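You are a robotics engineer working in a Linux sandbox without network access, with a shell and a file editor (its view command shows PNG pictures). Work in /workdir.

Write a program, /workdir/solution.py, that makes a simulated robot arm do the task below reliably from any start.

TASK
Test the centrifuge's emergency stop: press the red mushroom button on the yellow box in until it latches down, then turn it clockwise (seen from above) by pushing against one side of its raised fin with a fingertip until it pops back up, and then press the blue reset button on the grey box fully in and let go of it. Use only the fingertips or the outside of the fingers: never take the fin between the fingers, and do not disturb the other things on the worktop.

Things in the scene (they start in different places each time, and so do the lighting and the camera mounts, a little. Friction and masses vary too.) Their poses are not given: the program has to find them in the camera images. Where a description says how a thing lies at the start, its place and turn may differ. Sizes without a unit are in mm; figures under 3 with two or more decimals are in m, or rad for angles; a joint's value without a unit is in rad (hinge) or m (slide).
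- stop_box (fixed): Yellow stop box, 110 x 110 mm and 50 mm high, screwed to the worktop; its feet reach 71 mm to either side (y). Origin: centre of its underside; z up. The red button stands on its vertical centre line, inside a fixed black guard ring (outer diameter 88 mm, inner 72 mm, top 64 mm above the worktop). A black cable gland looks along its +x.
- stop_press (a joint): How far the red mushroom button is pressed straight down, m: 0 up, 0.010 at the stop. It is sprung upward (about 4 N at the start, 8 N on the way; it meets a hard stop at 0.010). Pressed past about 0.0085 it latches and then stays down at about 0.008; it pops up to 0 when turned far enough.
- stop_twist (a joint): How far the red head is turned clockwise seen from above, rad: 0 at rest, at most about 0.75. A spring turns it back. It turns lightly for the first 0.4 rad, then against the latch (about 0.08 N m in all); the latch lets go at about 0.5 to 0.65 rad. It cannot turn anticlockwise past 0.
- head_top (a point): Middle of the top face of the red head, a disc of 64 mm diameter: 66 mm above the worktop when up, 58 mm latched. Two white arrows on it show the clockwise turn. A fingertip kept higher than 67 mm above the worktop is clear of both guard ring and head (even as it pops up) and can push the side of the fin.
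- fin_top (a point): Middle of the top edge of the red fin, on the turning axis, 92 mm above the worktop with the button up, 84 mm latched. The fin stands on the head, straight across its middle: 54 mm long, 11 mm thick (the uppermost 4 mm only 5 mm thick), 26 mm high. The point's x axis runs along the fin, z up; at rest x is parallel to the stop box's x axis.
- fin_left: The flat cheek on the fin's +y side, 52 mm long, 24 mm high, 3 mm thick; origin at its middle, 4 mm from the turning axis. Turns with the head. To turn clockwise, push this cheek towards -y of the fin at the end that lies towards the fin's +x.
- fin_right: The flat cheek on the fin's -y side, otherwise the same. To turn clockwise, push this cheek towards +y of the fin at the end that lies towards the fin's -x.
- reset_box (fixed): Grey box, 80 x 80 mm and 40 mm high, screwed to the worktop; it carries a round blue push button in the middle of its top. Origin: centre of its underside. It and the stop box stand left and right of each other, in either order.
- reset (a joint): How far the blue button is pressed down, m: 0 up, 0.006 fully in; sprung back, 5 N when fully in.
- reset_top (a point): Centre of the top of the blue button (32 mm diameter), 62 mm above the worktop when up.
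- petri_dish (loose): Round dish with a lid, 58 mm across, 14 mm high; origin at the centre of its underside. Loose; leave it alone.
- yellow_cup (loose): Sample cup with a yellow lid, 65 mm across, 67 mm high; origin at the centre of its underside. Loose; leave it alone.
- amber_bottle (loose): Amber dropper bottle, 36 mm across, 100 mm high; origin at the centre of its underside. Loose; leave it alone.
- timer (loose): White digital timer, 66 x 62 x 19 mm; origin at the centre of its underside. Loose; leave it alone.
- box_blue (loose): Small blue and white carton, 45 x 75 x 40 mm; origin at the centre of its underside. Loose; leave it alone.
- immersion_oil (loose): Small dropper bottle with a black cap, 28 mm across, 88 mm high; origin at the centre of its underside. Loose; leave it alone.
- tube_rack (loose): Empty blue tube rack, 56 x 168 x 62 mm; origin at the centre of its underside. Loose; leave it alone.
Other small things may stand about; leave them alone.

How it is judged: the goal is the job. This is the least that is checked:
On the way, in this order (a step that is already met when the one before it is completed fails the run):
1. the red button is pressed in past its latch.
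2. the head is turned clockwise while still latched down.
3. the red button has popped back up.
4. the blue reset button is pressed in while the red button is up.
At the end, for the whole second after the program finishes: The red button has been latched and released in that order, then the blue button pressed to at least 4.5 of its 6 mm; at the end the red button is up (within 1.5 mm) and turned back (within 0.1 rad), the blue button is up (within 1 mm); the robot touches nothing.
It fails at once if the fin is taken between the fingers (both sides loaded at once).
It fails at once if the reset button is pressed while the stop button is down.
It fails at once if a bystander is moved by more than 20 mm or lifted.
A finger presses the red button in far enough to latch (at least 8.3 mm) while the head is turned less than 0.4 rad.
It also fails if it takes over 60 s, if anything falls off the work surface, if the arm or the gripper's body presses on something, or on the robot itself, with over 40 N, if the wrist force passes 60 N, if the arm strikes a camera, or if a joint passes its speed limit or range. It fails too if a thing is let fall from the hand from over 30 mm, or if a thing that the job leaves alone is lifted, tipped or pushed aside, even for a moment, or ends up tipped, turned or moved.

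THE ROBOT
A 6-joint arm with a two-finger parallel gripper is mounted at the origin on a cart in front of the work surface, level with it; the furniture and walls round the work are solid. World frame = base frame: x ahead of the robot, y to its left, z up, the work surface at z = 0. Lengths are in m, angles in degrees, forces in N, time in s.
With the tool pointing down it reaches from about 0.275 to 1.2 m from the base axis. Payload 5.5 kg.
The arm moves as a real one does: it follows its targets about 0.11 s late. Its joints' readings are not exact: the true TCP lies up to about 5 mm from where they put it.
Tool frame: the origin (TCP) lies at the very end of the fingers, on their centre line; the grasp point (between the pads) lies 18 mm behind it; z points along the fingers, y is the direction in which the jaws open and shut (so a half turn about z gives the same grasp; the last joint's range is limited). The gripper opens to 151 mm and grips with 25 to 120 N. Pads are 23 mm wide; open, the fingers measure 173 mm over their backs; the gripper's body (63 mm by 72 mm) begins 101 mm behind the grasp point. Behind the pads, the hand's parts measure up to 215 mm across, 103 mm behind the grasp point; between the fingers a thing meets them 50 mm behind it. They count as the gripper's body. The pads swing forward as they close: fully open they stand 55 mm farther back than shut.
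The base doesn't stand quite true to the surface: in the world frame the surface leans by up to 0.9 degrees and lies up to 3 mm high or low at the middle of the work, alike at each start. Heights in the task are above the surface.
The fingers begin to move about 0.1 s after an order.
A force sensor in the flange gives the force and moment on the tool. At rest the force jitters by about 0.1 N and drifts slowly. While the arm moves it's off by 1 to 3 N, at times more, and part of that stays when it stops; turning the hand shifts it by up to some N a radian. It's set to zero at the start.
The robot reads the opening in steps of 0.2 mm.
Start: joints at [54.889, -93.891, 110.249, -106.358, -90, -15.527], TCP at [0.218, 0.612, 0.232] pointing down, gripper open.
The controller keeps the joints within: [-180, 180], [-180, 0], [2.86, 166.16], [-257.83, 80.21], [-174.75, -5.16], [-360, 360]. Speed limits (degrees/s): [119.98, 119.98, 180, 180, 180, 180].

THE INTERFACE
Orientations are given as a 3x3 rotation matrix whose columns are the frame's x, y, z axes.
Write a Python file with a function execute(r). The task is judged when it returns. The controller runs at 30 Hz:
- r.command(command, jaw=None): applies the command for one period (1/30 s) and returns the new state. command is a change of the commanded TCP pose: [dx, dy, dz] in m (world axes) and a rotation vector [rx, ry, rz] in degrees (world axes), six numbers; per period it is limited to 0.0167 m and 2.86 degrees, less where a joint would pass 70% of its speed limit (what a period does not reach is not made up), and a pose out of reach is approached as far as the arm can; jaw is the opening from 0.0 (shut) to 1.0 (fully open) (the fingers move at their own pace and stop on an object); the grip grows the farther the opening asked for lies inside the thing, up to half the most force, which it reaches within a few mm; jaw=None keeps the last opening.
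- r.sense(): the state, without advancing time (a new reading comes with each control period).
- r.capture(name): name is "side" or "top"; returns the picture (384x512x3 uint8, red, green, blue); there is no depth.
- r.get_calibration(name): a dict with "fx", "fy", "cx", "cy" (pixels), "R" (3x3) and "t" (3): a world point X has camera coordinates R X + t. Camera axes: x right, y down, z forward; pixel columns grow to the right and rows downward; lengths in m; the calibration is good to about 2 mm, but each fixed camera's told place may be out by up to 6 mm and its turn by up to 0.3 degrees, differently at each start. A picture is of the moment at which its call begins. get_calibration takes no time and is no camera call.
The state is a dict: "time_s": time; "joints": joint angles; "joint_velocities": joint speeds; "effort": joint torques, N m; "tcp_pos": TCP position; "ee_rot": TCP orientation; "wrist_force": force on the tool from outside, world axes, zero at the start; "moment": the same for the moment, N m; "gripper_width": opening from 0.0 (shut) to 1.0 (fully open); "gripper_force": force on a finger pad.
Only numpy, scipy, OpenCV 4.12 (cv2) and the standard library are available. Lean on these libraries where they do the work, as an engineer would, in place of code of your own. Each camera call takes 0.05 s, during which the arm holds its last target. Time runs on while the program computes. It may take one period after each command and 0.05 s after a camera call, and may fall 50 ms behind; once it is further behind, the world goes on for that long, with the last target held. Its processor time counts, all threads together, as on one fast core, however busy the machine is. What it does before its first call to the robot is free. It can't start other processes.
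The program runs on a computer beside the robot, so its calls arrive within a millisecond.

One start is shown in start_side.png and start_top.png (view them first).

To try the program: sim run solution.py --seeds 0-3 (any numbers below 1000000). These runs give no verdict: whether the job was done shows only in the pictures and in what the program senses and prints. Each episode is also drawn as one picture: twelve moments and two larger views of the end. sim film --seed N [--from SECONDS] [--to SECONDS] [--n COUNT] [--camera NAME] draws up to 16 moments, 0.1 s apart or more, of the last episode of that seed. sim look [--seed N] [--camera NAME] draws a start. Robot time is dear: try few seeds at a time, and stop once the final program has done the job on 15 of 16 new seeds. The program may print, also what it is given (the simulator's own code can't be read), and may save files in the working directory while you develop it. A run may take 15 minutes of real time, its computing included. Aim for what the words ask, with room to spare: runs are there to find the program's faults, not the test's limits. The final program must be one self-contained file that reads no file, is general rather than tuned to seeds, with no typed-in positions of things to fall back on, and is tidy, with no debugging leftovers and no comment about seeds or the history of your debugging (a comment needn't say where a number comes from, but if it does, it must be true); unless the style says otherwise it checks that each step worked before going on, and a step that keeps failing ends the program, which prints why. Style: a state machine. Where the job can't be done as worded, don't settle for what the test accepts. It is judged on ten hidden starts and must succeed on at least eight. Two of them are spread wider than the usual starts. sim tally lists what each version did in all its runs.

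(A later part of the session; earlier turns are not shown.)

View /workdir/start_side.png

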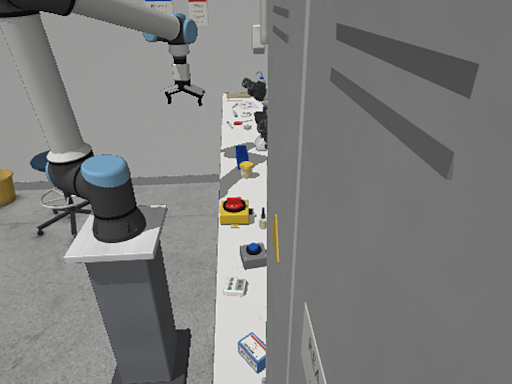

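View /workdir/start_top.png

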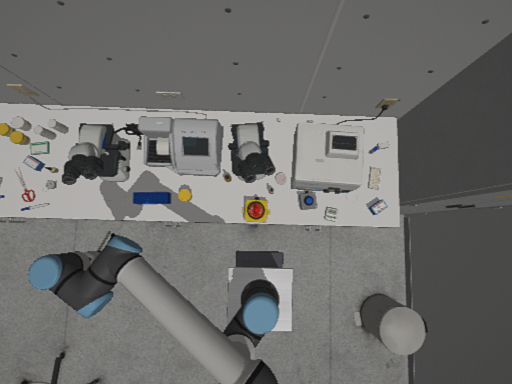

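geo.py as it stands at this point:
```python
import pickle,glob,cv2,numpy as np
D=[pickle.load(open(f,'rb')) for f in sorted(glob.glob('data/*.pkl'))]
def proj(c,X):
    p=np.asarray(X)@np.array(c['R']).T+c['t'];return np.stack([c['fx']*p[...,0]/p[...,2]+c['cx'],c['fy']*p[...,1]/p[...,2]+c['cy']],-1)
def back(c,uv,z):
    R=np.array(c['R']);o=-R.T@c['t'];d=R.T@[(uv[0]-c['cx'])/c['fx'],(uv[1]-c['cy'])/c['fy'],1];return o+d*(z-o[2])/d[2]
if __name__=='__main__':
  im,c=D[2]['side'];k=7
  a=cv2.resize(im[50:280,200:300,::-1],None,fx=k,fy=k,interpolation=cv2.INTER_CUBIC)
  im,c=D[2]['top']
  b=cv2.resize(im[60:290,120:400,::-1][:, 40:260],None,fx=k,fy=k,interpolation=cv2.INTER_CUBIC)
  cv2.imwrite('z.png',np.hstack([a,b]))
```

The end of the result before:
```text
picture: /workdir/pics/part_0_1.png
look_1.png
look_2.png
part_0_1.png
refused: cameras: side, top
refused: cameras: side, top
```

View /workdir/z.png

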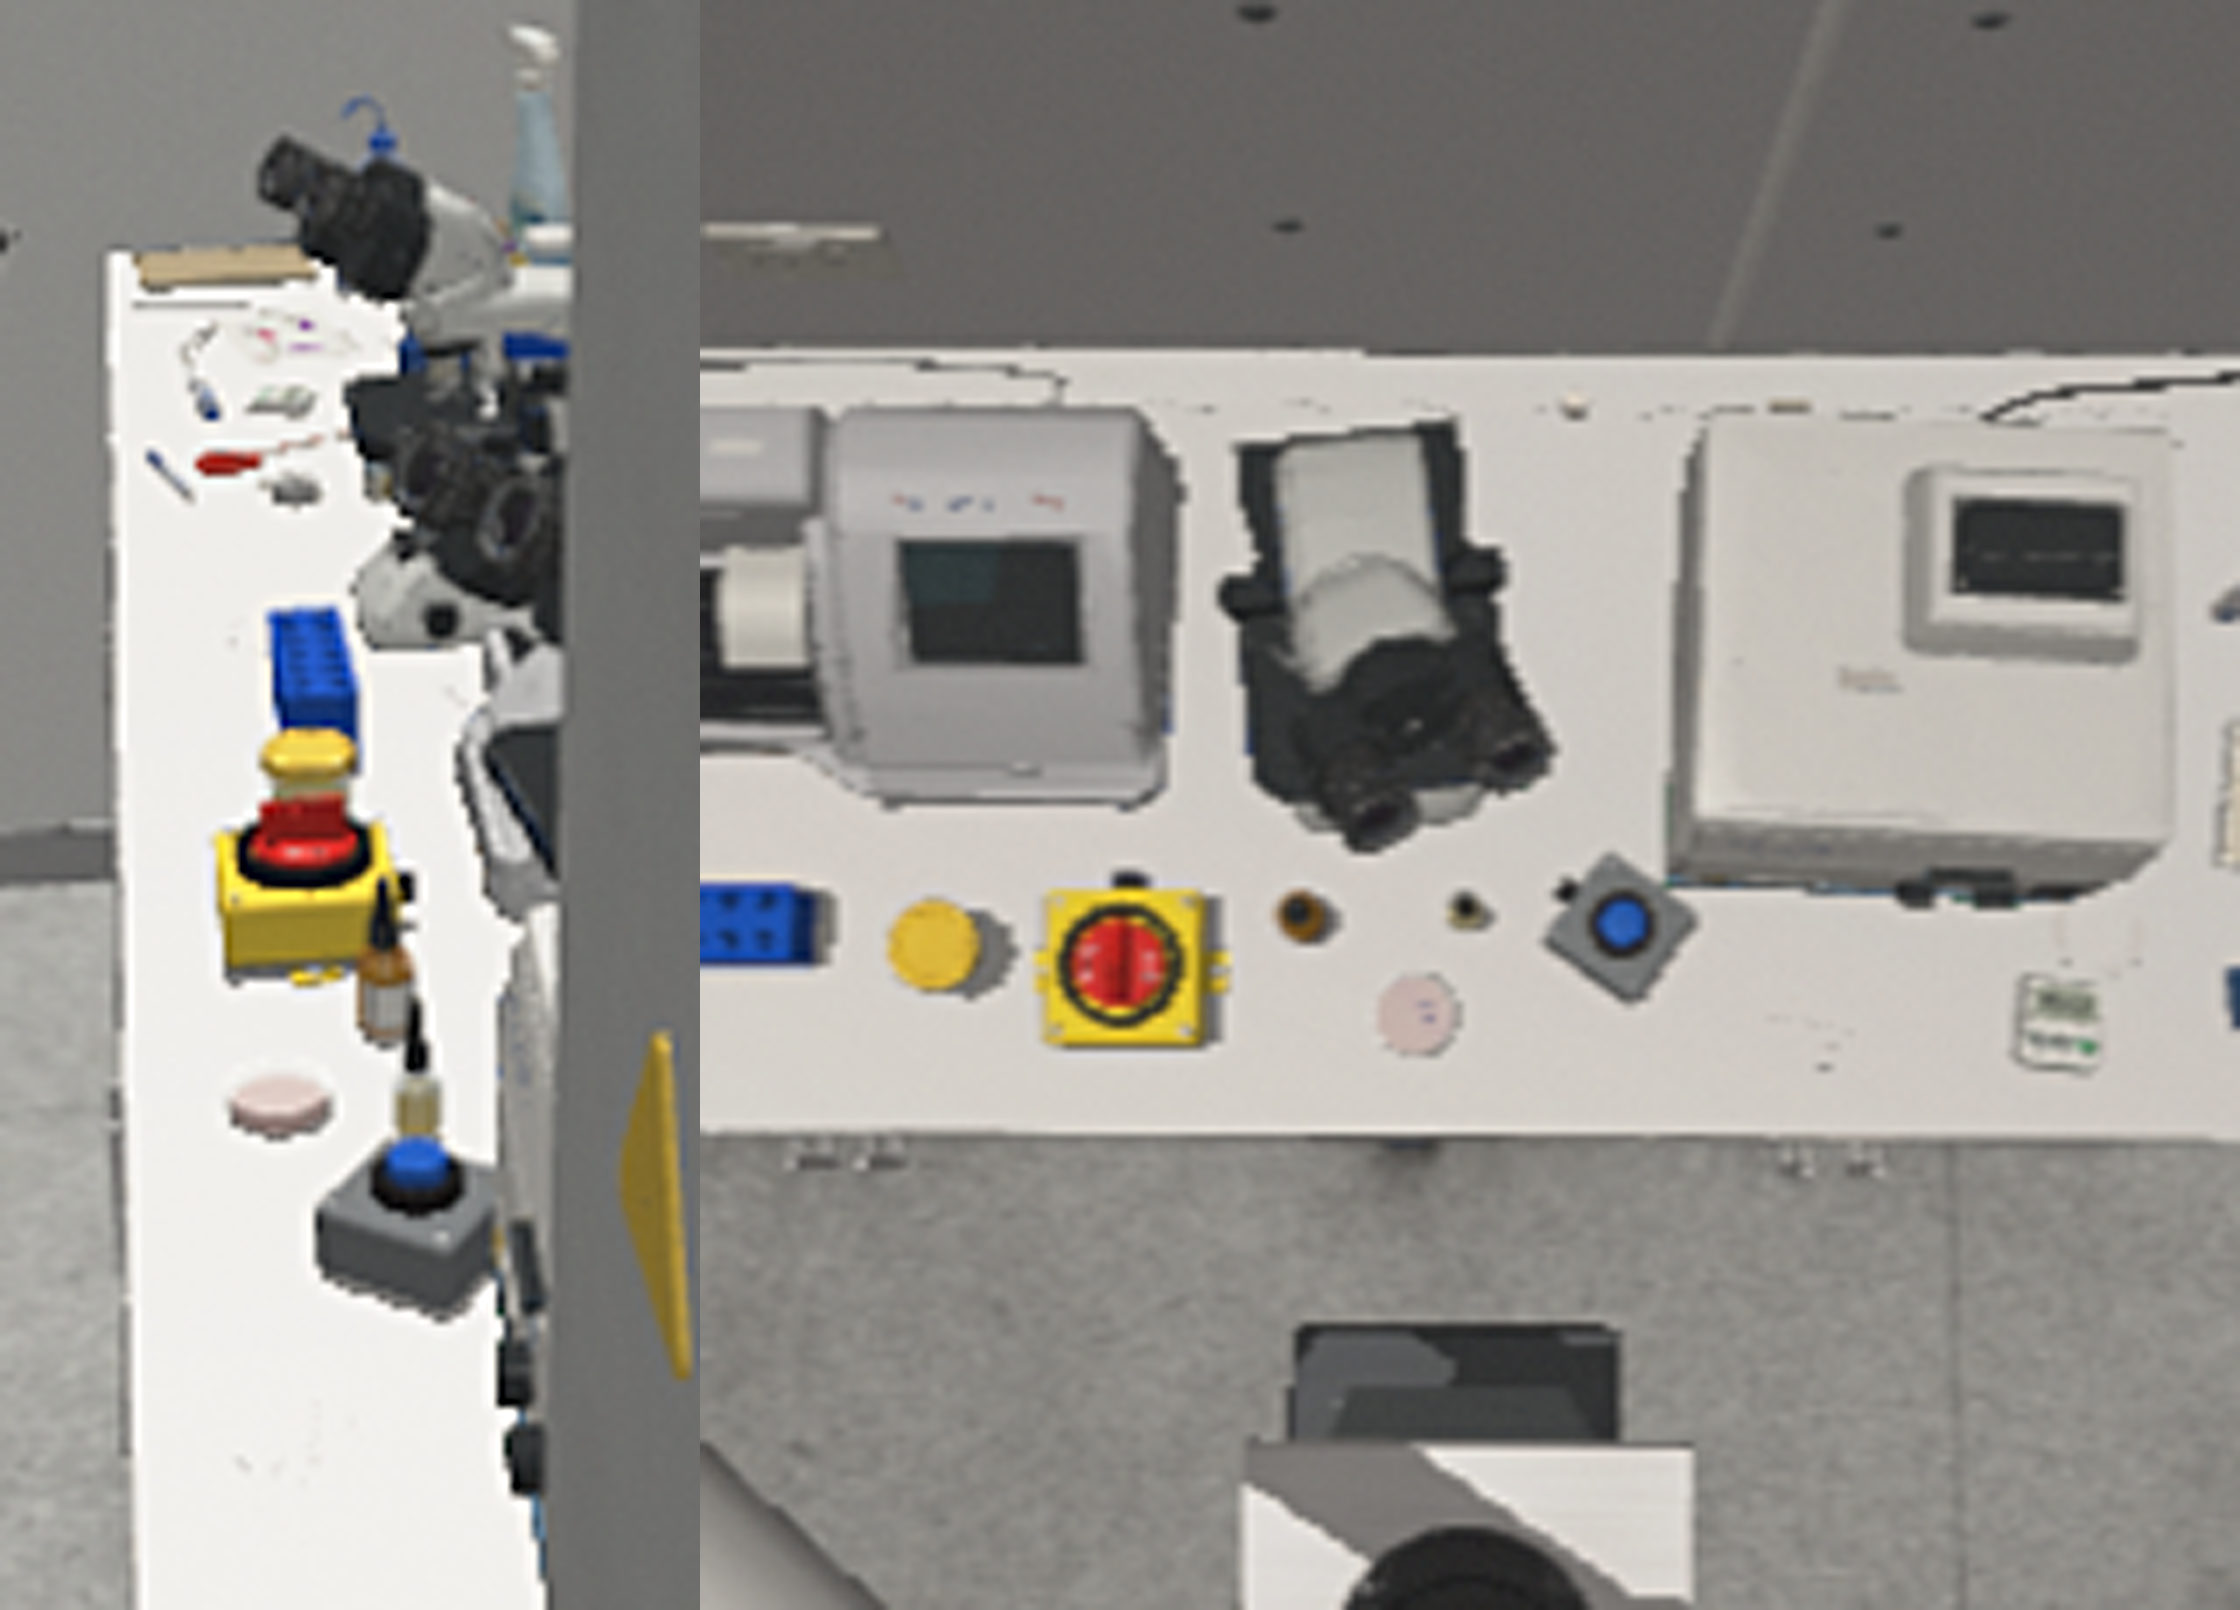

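```bash
cd /workdir; cat > t.py <<'E'
from geo import *
d=D[2]
def tri(a,b):
    A=[];B=[]
    for c,uv in((d['top'][1],a),(d['side'][1],b)):
        o=-np.array(c['R']).T@c['t'];v=back(c,uv,0)-o;v/=np.linalg.norm(v);P=np.eye(3)-np.outer(v,v);A.append(P);B.append(P@o)
    return np.linalg.solve(sum(A),sum(B)).round(3)
T=lambda x,y:((x-700)/7+160-.5,y/7+60-.5);S=lambda x,y:(x/7+200-.5,y/7+50-.5)
print('eye',tri(T(1375,820),S(430,465)),tri(T(1520,755),S(505,520)))
print('blue',tri(T(1620,922),S(417,1155)))
print('centr top corner',tri(T(1700,815),S(555,905)))
for z in(0,.05,.1,.2):print(z,back(d['top'][1],T(1670,885),z),back(d['top'][1],T(1700,815),z),back(d['top'][1],T(1130,805),z))
print('edge',back(d['top'][1],T(1400,1135),0))
for d in D:
    im,c=d['top'];h=cv2.cvtColor(im,cv2.COLOR_RGB2HSV)
    for name,m,z in(('red',((h[...,0]<8)|(h[...,0]>170))&(h[...,1]>130)&(h[...,2]>70),.066),('blue',(abs(h[...,0].astype(int)-110)<10)&(h[...,1]>120)&(h[...,2]>90),.062)):
        n,l,st,ce=cv2.connectedComponentsWithStats(m.astype(np.uint8))
        print(name,[(int(st[i,4]),back(c,ce[i],z)[:2].round(3).tolist()) for i in range(1,n) if st[i,4]>15])
E
python3 t.py
```

View /workdir/pics/part_0_1.png

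```text
eye [0.543 0.061 0.358] [ 0.574 -0.021  0.358]
blue [ 0.518 -0.105  0.057]
centr top corner [ 0.574 -0.142  0.214]
0 [ 0.55546047 -0.14677206  0.        ] [ 0.6075997  -0.16947246  0.        ] [ 6.13583765e-01  2.50423521e-01 -2.22044605e-16]
0.05 [ 0.5486159  -0.14105085  0.05      ] [ 0.59906875 -0.16301703  0.05      ] [0.60485927 0.24329793 0.05      ]
0.1 [ 0.54177132 -0.13532963  0.1       ] [ 0.59053779 -0.1565616   0.1       ] [0.59613477 0.23617234 0.1       ]
0.2 [ 0.52808218 -0.12388721  0.2       ] [ 0.57347589 -0.14365074  0.2       ] [0.57868577 0.22192116 0.2       ]
edge [0.3725202  0.05042966 0.        ]
red [(107, [0.481, -0.192]), (32, [0.469, 1.13])]
blue [(364, [0.483, 0.594]), (36, [0.476, 0.197])]
red [(112, [0.534, -0.105]), (58, [0.467, 1.133])]
blue [(366, [0.465, 0.549]), (35, [0.449, 0.199])]
red [(112, [0.49, 0.247]), (47, [0.477, 1.126])]
blue [(399, [0.517, 0.556]), (34, [0.519, -0.106])]
red [(115, [0.46, -0.262]), (32, [0.465, 1.123])]
blue [(346, [0.489, 0.579]), (34, [0.475, 0.276])]
red [(33, [0.471, 1.118]), (112, [0.438, 0.156])]
blue [(39, [0.464, -0.123]), (404, [0.444, 0.581])]
red [(103, [0.456, 0.186]), (34, [0.475, 1.125])]
blue [(368, [0.486, 0.564]), (37, [0.454, -0.17])]
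red [(36, [0.467, 1.124]), (108, [0.473, -0.068])]
blue [(353, [0.517, 0.569]), (32, [0.509, 0.271])]
red [(39, [0.47, 1.133]), (108, [0.441, 0.128])]
blue [(36, [0.474, -0.19]), (356, [0.449, 0.551])]
```

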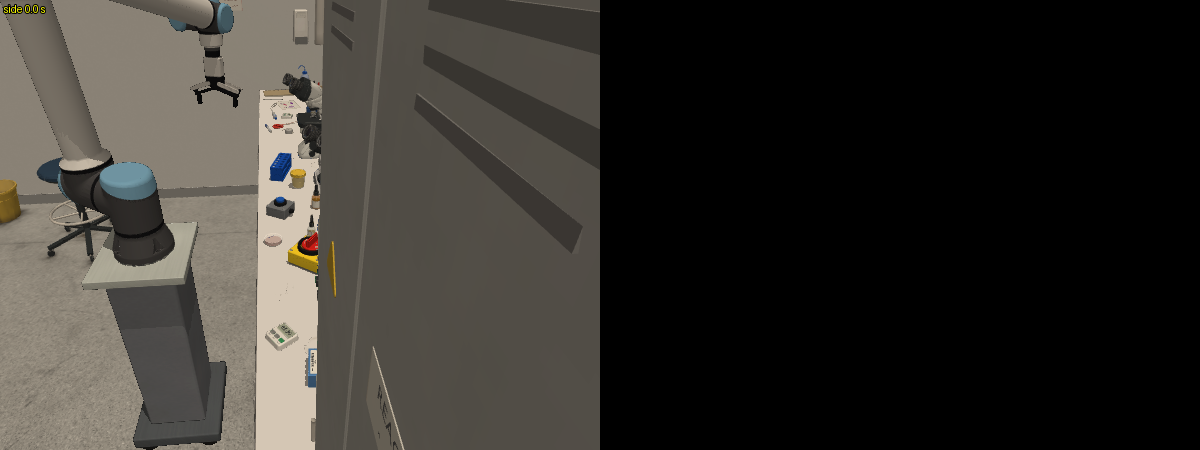

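```bash
cd /workdir; mkdir -p looks; for s in $(seq 100 147); do sim look --seed $s --camera top >/dev/null; mv pics/look_$s.png looks/; done; python3 -c "
import cv2,glob,numpy as np
I=[cv2.imread(f) for f in sorted(glob.glob('looks/*'))];print(I[0].shape)
R=[cv2.resize(i[150:235,180:340],None,fx=2,fy=2,interpolation=cv2.INTER_CUBIC) for i in I]
cv2.imwrite('z.png',np.vstack([np.hstack(R[i:i+6]) for i in range(0,48,6)]))"
```

View /workdir/z.png

```text
mv: cannot stat 'pics/look_100.png': No such file or directory
mv: cannot stat 'pics/look_101.png': No such file or directory
mv: cannot stat 'pics/look_102.png': No such file or directory
mv: cannot stat 'pics/look_103.png': No such file or directory
mv: cannot stat 'pics/look_104.png': No such file or directory
mv: cannot stat 'pics/look_105.png': No such file or directory
mv: cannot stat 'pics/look_106.png': No such file or directory
mv: cannot stat 'pics/look_107.png': No such file or directory
mv: cannot stat 'pics/look_108.png': No such file or directory
mv: cannot stat 'pics/look_109.png': No such file or directory
mv: cannot stat 'pics/look_110.png': No such file or directory
mv: cannot stat 'pics/look_111.png': No such file or directory
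mv: cannot stat 'pics/look_112.png': No such file or directory
mv: cannot stat 'pics/look_113.png': No such file or directory
mv: cannot stat 'pics/look_114.png': No such file or directory
mv: cannot stat 'pics/look_115.png': No such file or directory
mv: cannot stat 'pics/look_116.png': No such file or directory
mv: cannot stat 'pics/look_117.png': No such file or directory
mv: cannot stat 'pics/look_118.png': No such file or directory
mv: cannot stat 'pics/look_119.png': No such file or directory
mv: cannot stat 'pics/look_120.png': No such file or directory
mv: cannot stat 'pics/look_121.png': No such file or directory
mv: cannot stat 'pics/look_122.png': No such file or directory
mv: cannot stat 'pics/look_123.png': No such file or directory
mv: cannot stat 'pics/look_124.png': No such file or directory
mv: cannot stat 'pics/look_125.png': No such file or directory
mv: cannot stat 'pics/look_126.png': No such file or directory
mv: cannot stat 'pics/look_127.png': No such file or directory
mv: cannot stat 'pics/look_128.png': No such file or directory
mv: cannot stat 'pics/look_129.png': No such file or directory
mv: cannot stat 'pics/look_130.png': No such file or directory
mv: cannot stat 'pics/look_131.png': No such file or directory
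mv: cannot stat 'pics/look_132.png': No such file or directory
mv: cannot stat 'pics/look_133.png': No such file or directory
mv: cannot stat 'pics/look_134.png': No such file or directory
mv: cannot stat 'pics/look_135.png': No such file or directory
mv: cannot stat 'pics/look_136.png': No such file or directory
mv: cannot stat 'pics/look_137.png': No such file or directory
mv: cannot stat 'pics/look_138.png': No such file or directory
mv: cannot stat 'pics/look_139.png': No such file or directory
mv: cannot stat 'pics/look_140.png': No such file or directory
mv: cannot stat 'pics/look_141.png': No such file or directory
mv: cannot stat 'pics/look_142.png': No such file or directory
mv: cannot stat 'pics/look_143.png': No such file or directory
mv: cannot stat 'pics/look_144.png': No such file or directory
mv: cannot stat 'pics/look_145.png': No such file or directory
mv: cannot stat 'pics/look_146.png': No such file or directory
mv: cannot stat 'pics/look_147.png': No such file or directory
Traceback (most recent call last):
  File "<string>", line 3, in <module>
    I=[cv2.imread(f) for f in sorted(glob.glob('looks/*'))];print(I[0].shape)
                                                                  ~^^^
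IndexError: list index out of range
```

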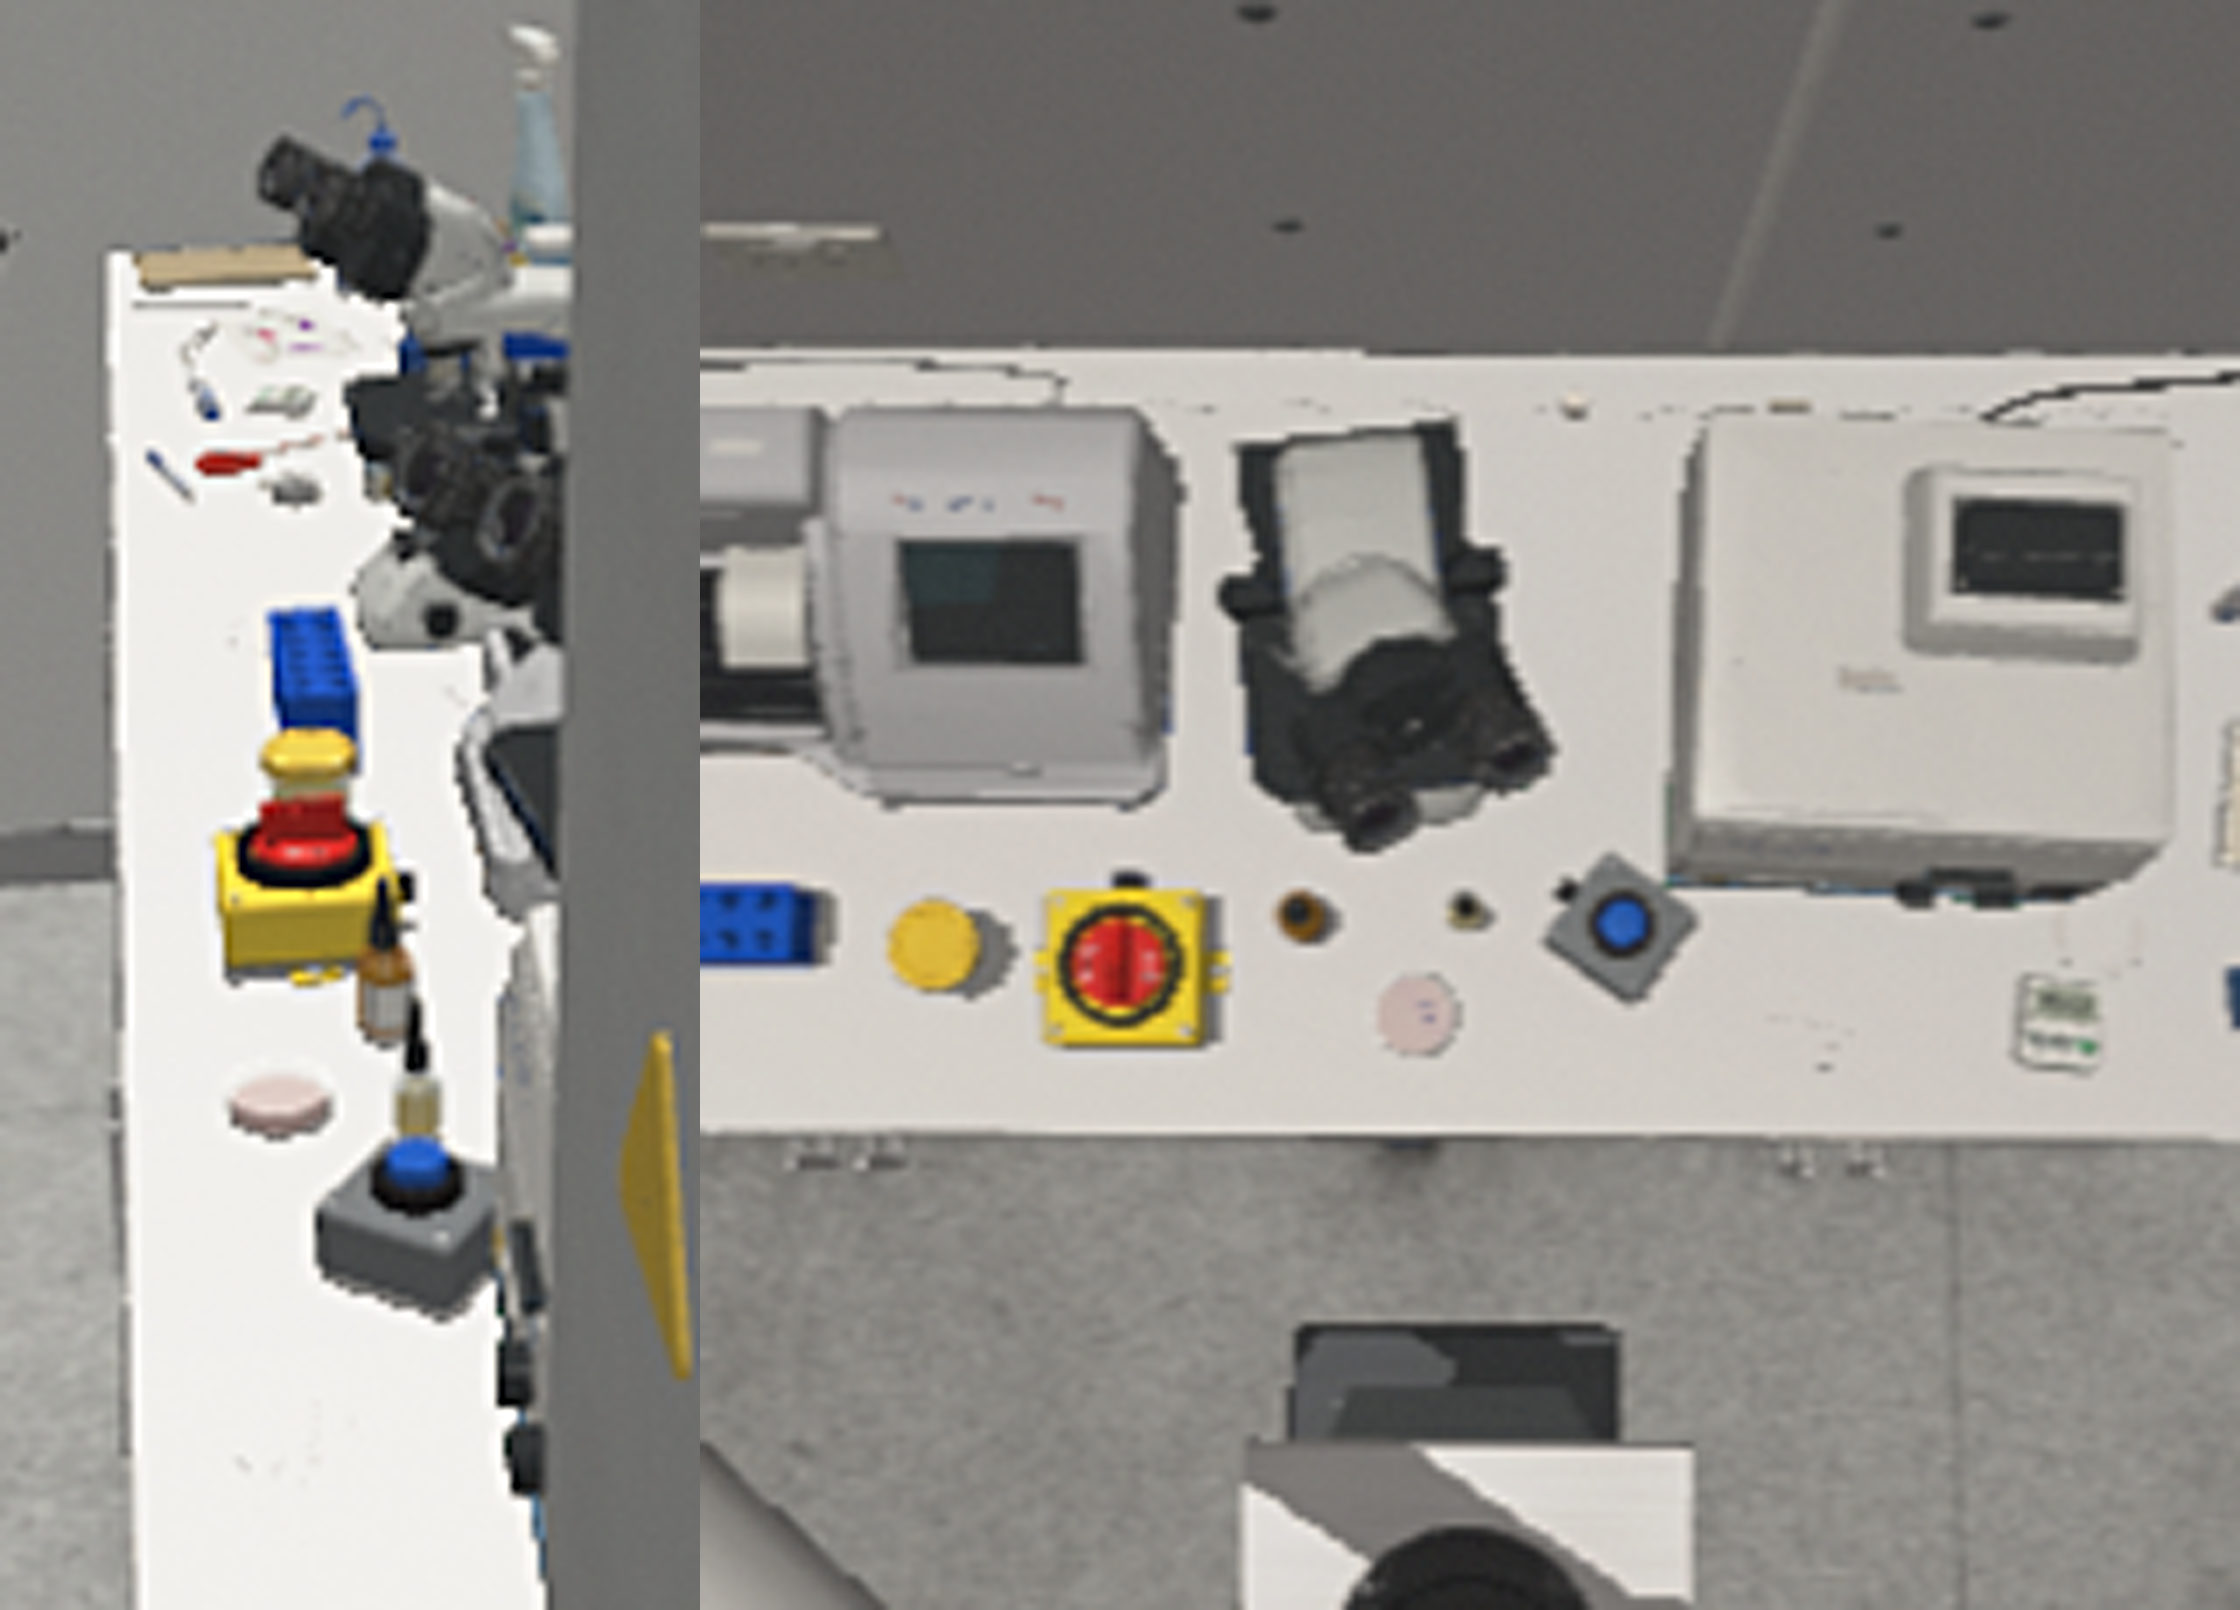

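```bash
cd /workdir; ls pics | wc -l; for i in $(seq 3 50); do cp pics/look_$i.png looks/$((i+97)).png; done; python3 -c "
import cv2,glob,numpy as np
I=[cv2.imread(f) for f in sorted(glob.glob('looks/*'))];print(len(I),I[0].shape)
R=[cv2.resize(i[150:235,180:340],None,fx=2,fy=2,interpolation=cv2.INTER_CUBIC) for i in I]
cv2.imwrite('z.png',np.vstack([np.hstack(R[i:i+6]) for i in range(0,48,6)]))"
```

View /workdir/z.png

```text
51
47 (384, 512, 3)
cp: cannot stat 'pics/look_3.png': No such file or directory
Traceback (most recent call last):
  File "<string>", line 5, in <module>
    cv2.imwrite('z.png',np.vstack([np.hstack(R[i:i+6]) for i in range(0,48,6)]))
                        ~~~~~~~~~^^^^^^^^^^^^^^^^^^^^^^^^^^^^^^^^^^^^^^^^^^^^^^
ValueError: all the input array dimensions except for the concatenation axis must match exactly, but along dimension 1, the array at index 0 has size 1920 and the array at index 7 has size 1600
```

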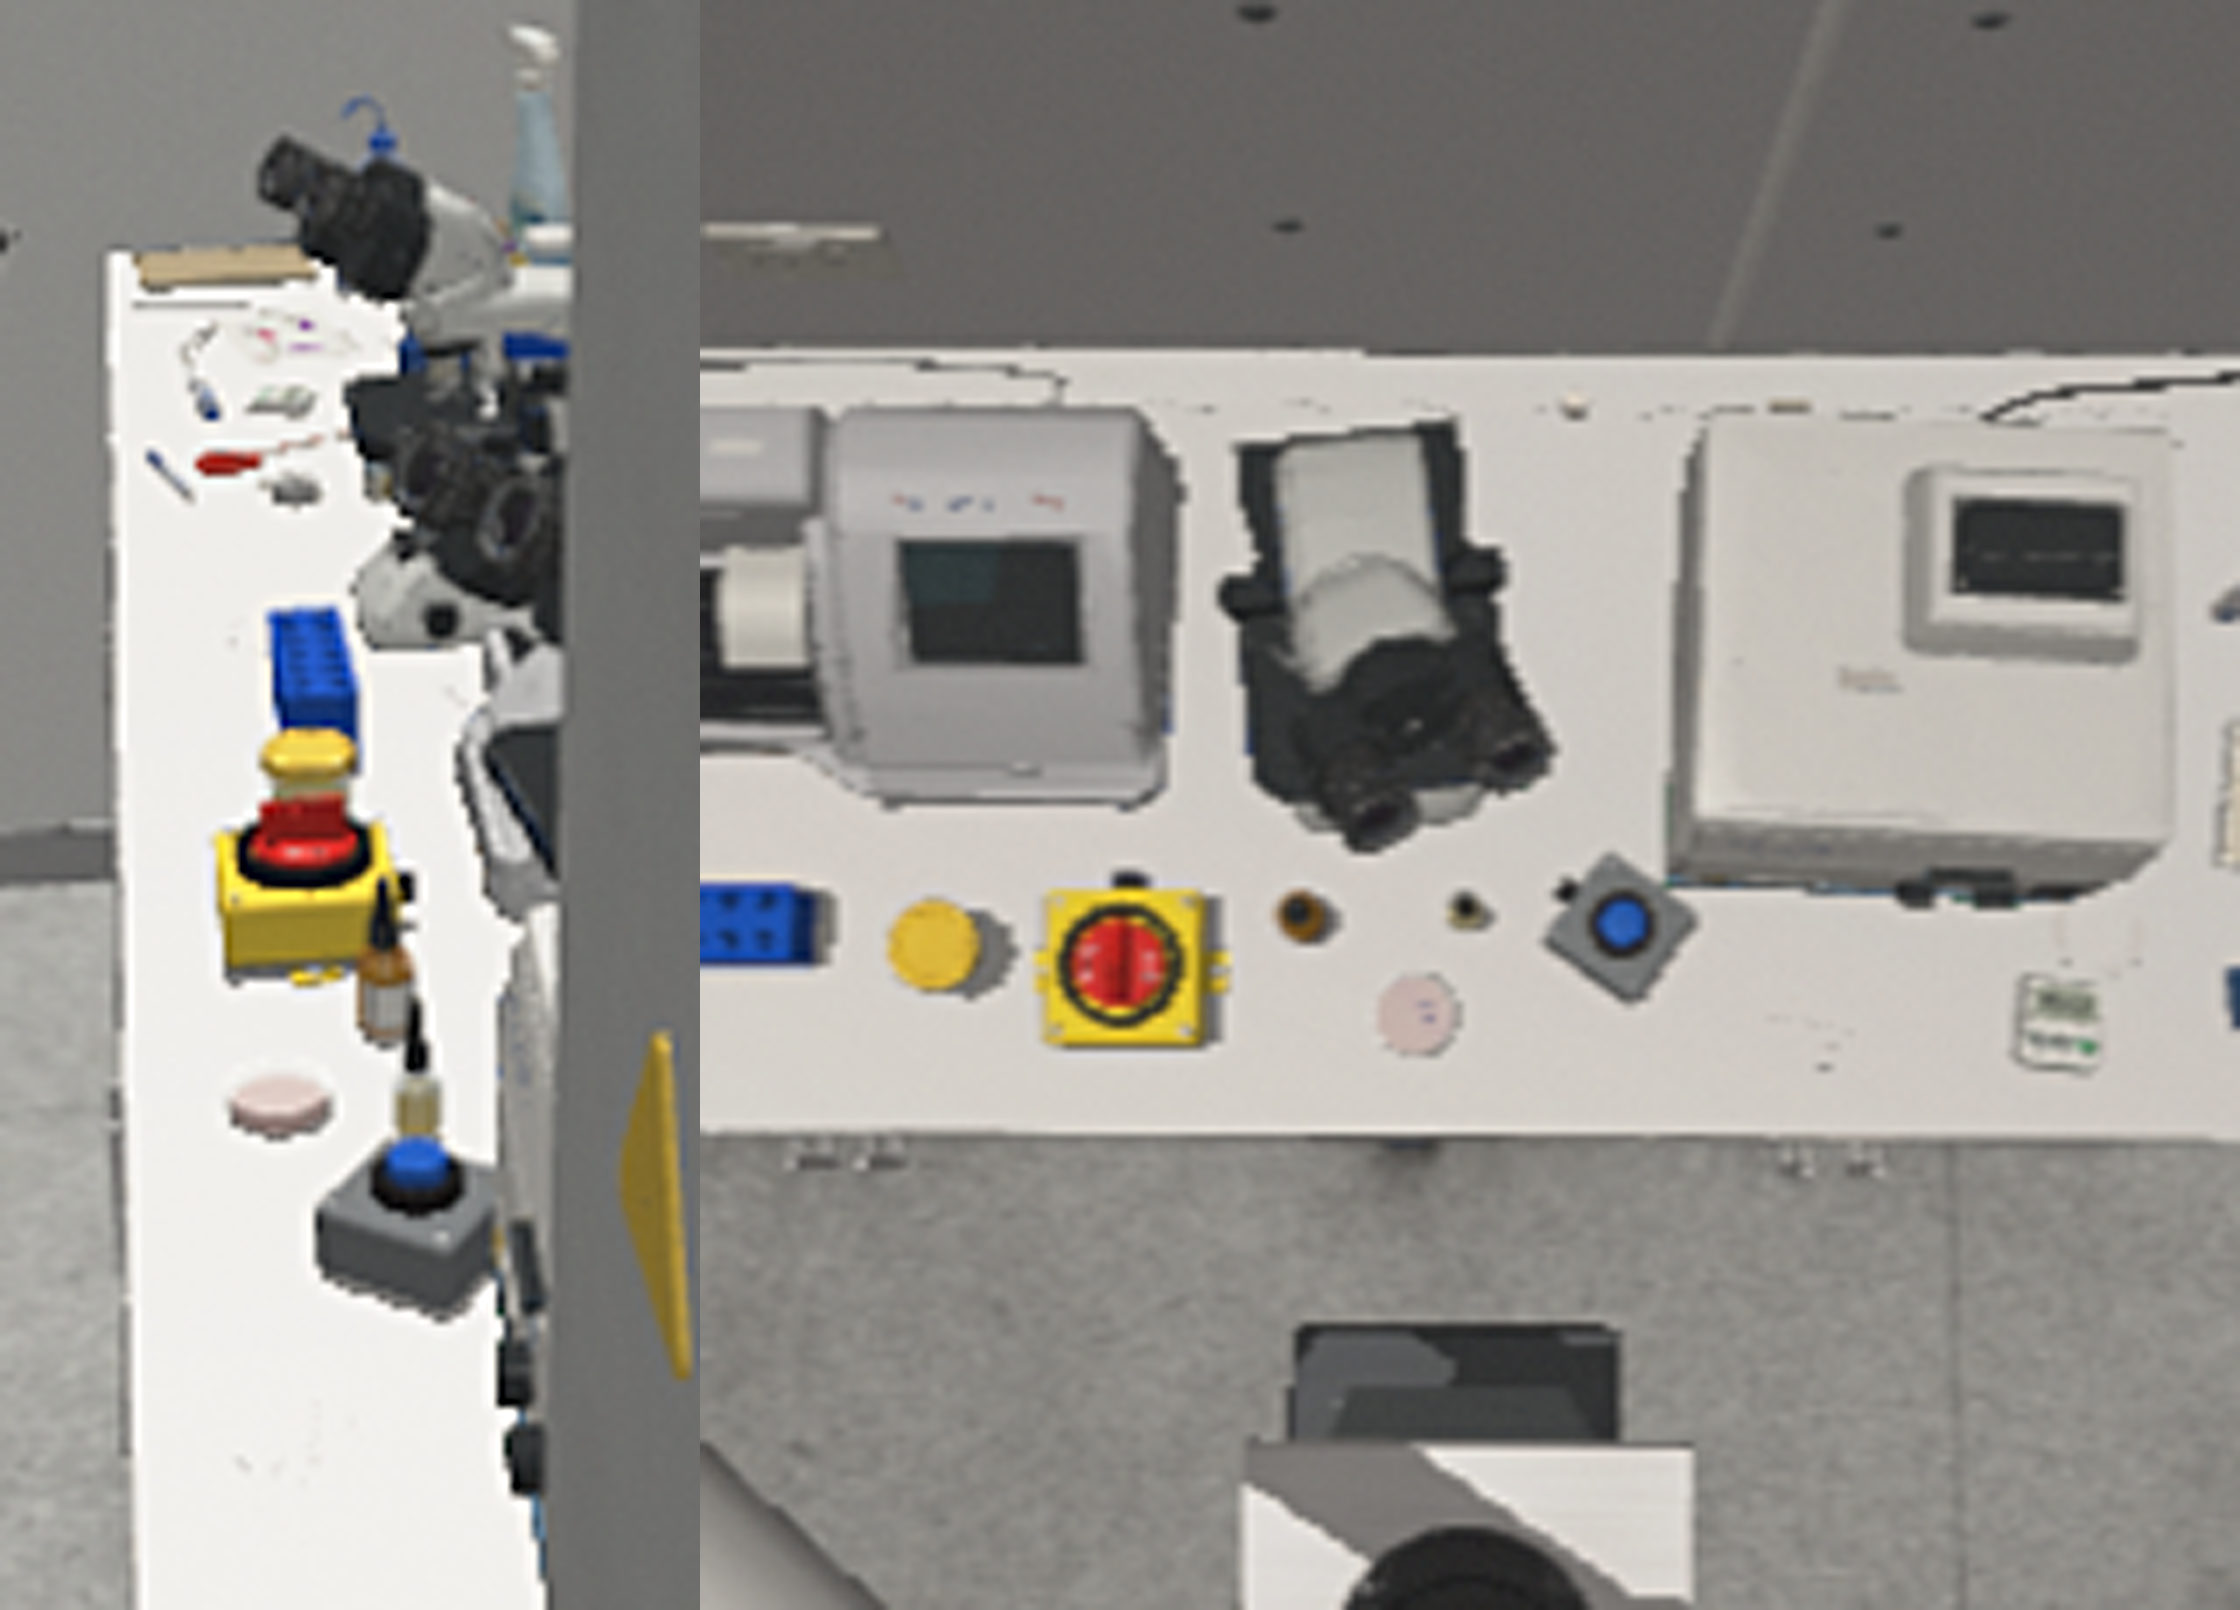

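```bash
cd /workdir; rm looks/*; for i in $(seq 4 51); do cp pics/look_$i.png looks/$((i+96)).png; done; python3 -c "
import cv2,glob,numpy as np
I=[cv2.imread(f) for f in sorted(glob.glob('looks/*'))];print(len(I),I[0].shape)
R=[cv2.resize(i[150:235,180:340],None,fx=2,fy=2,interpolation=cv2.INTER_CUBIC) for i in I]
cv2.imwrite('m.png',np.vstack([np.hstack(R[i:i+6]) for i in range(0,48,6)]))"
```

View /workdir/m.png

```text
48 (384, 512, 3)
```

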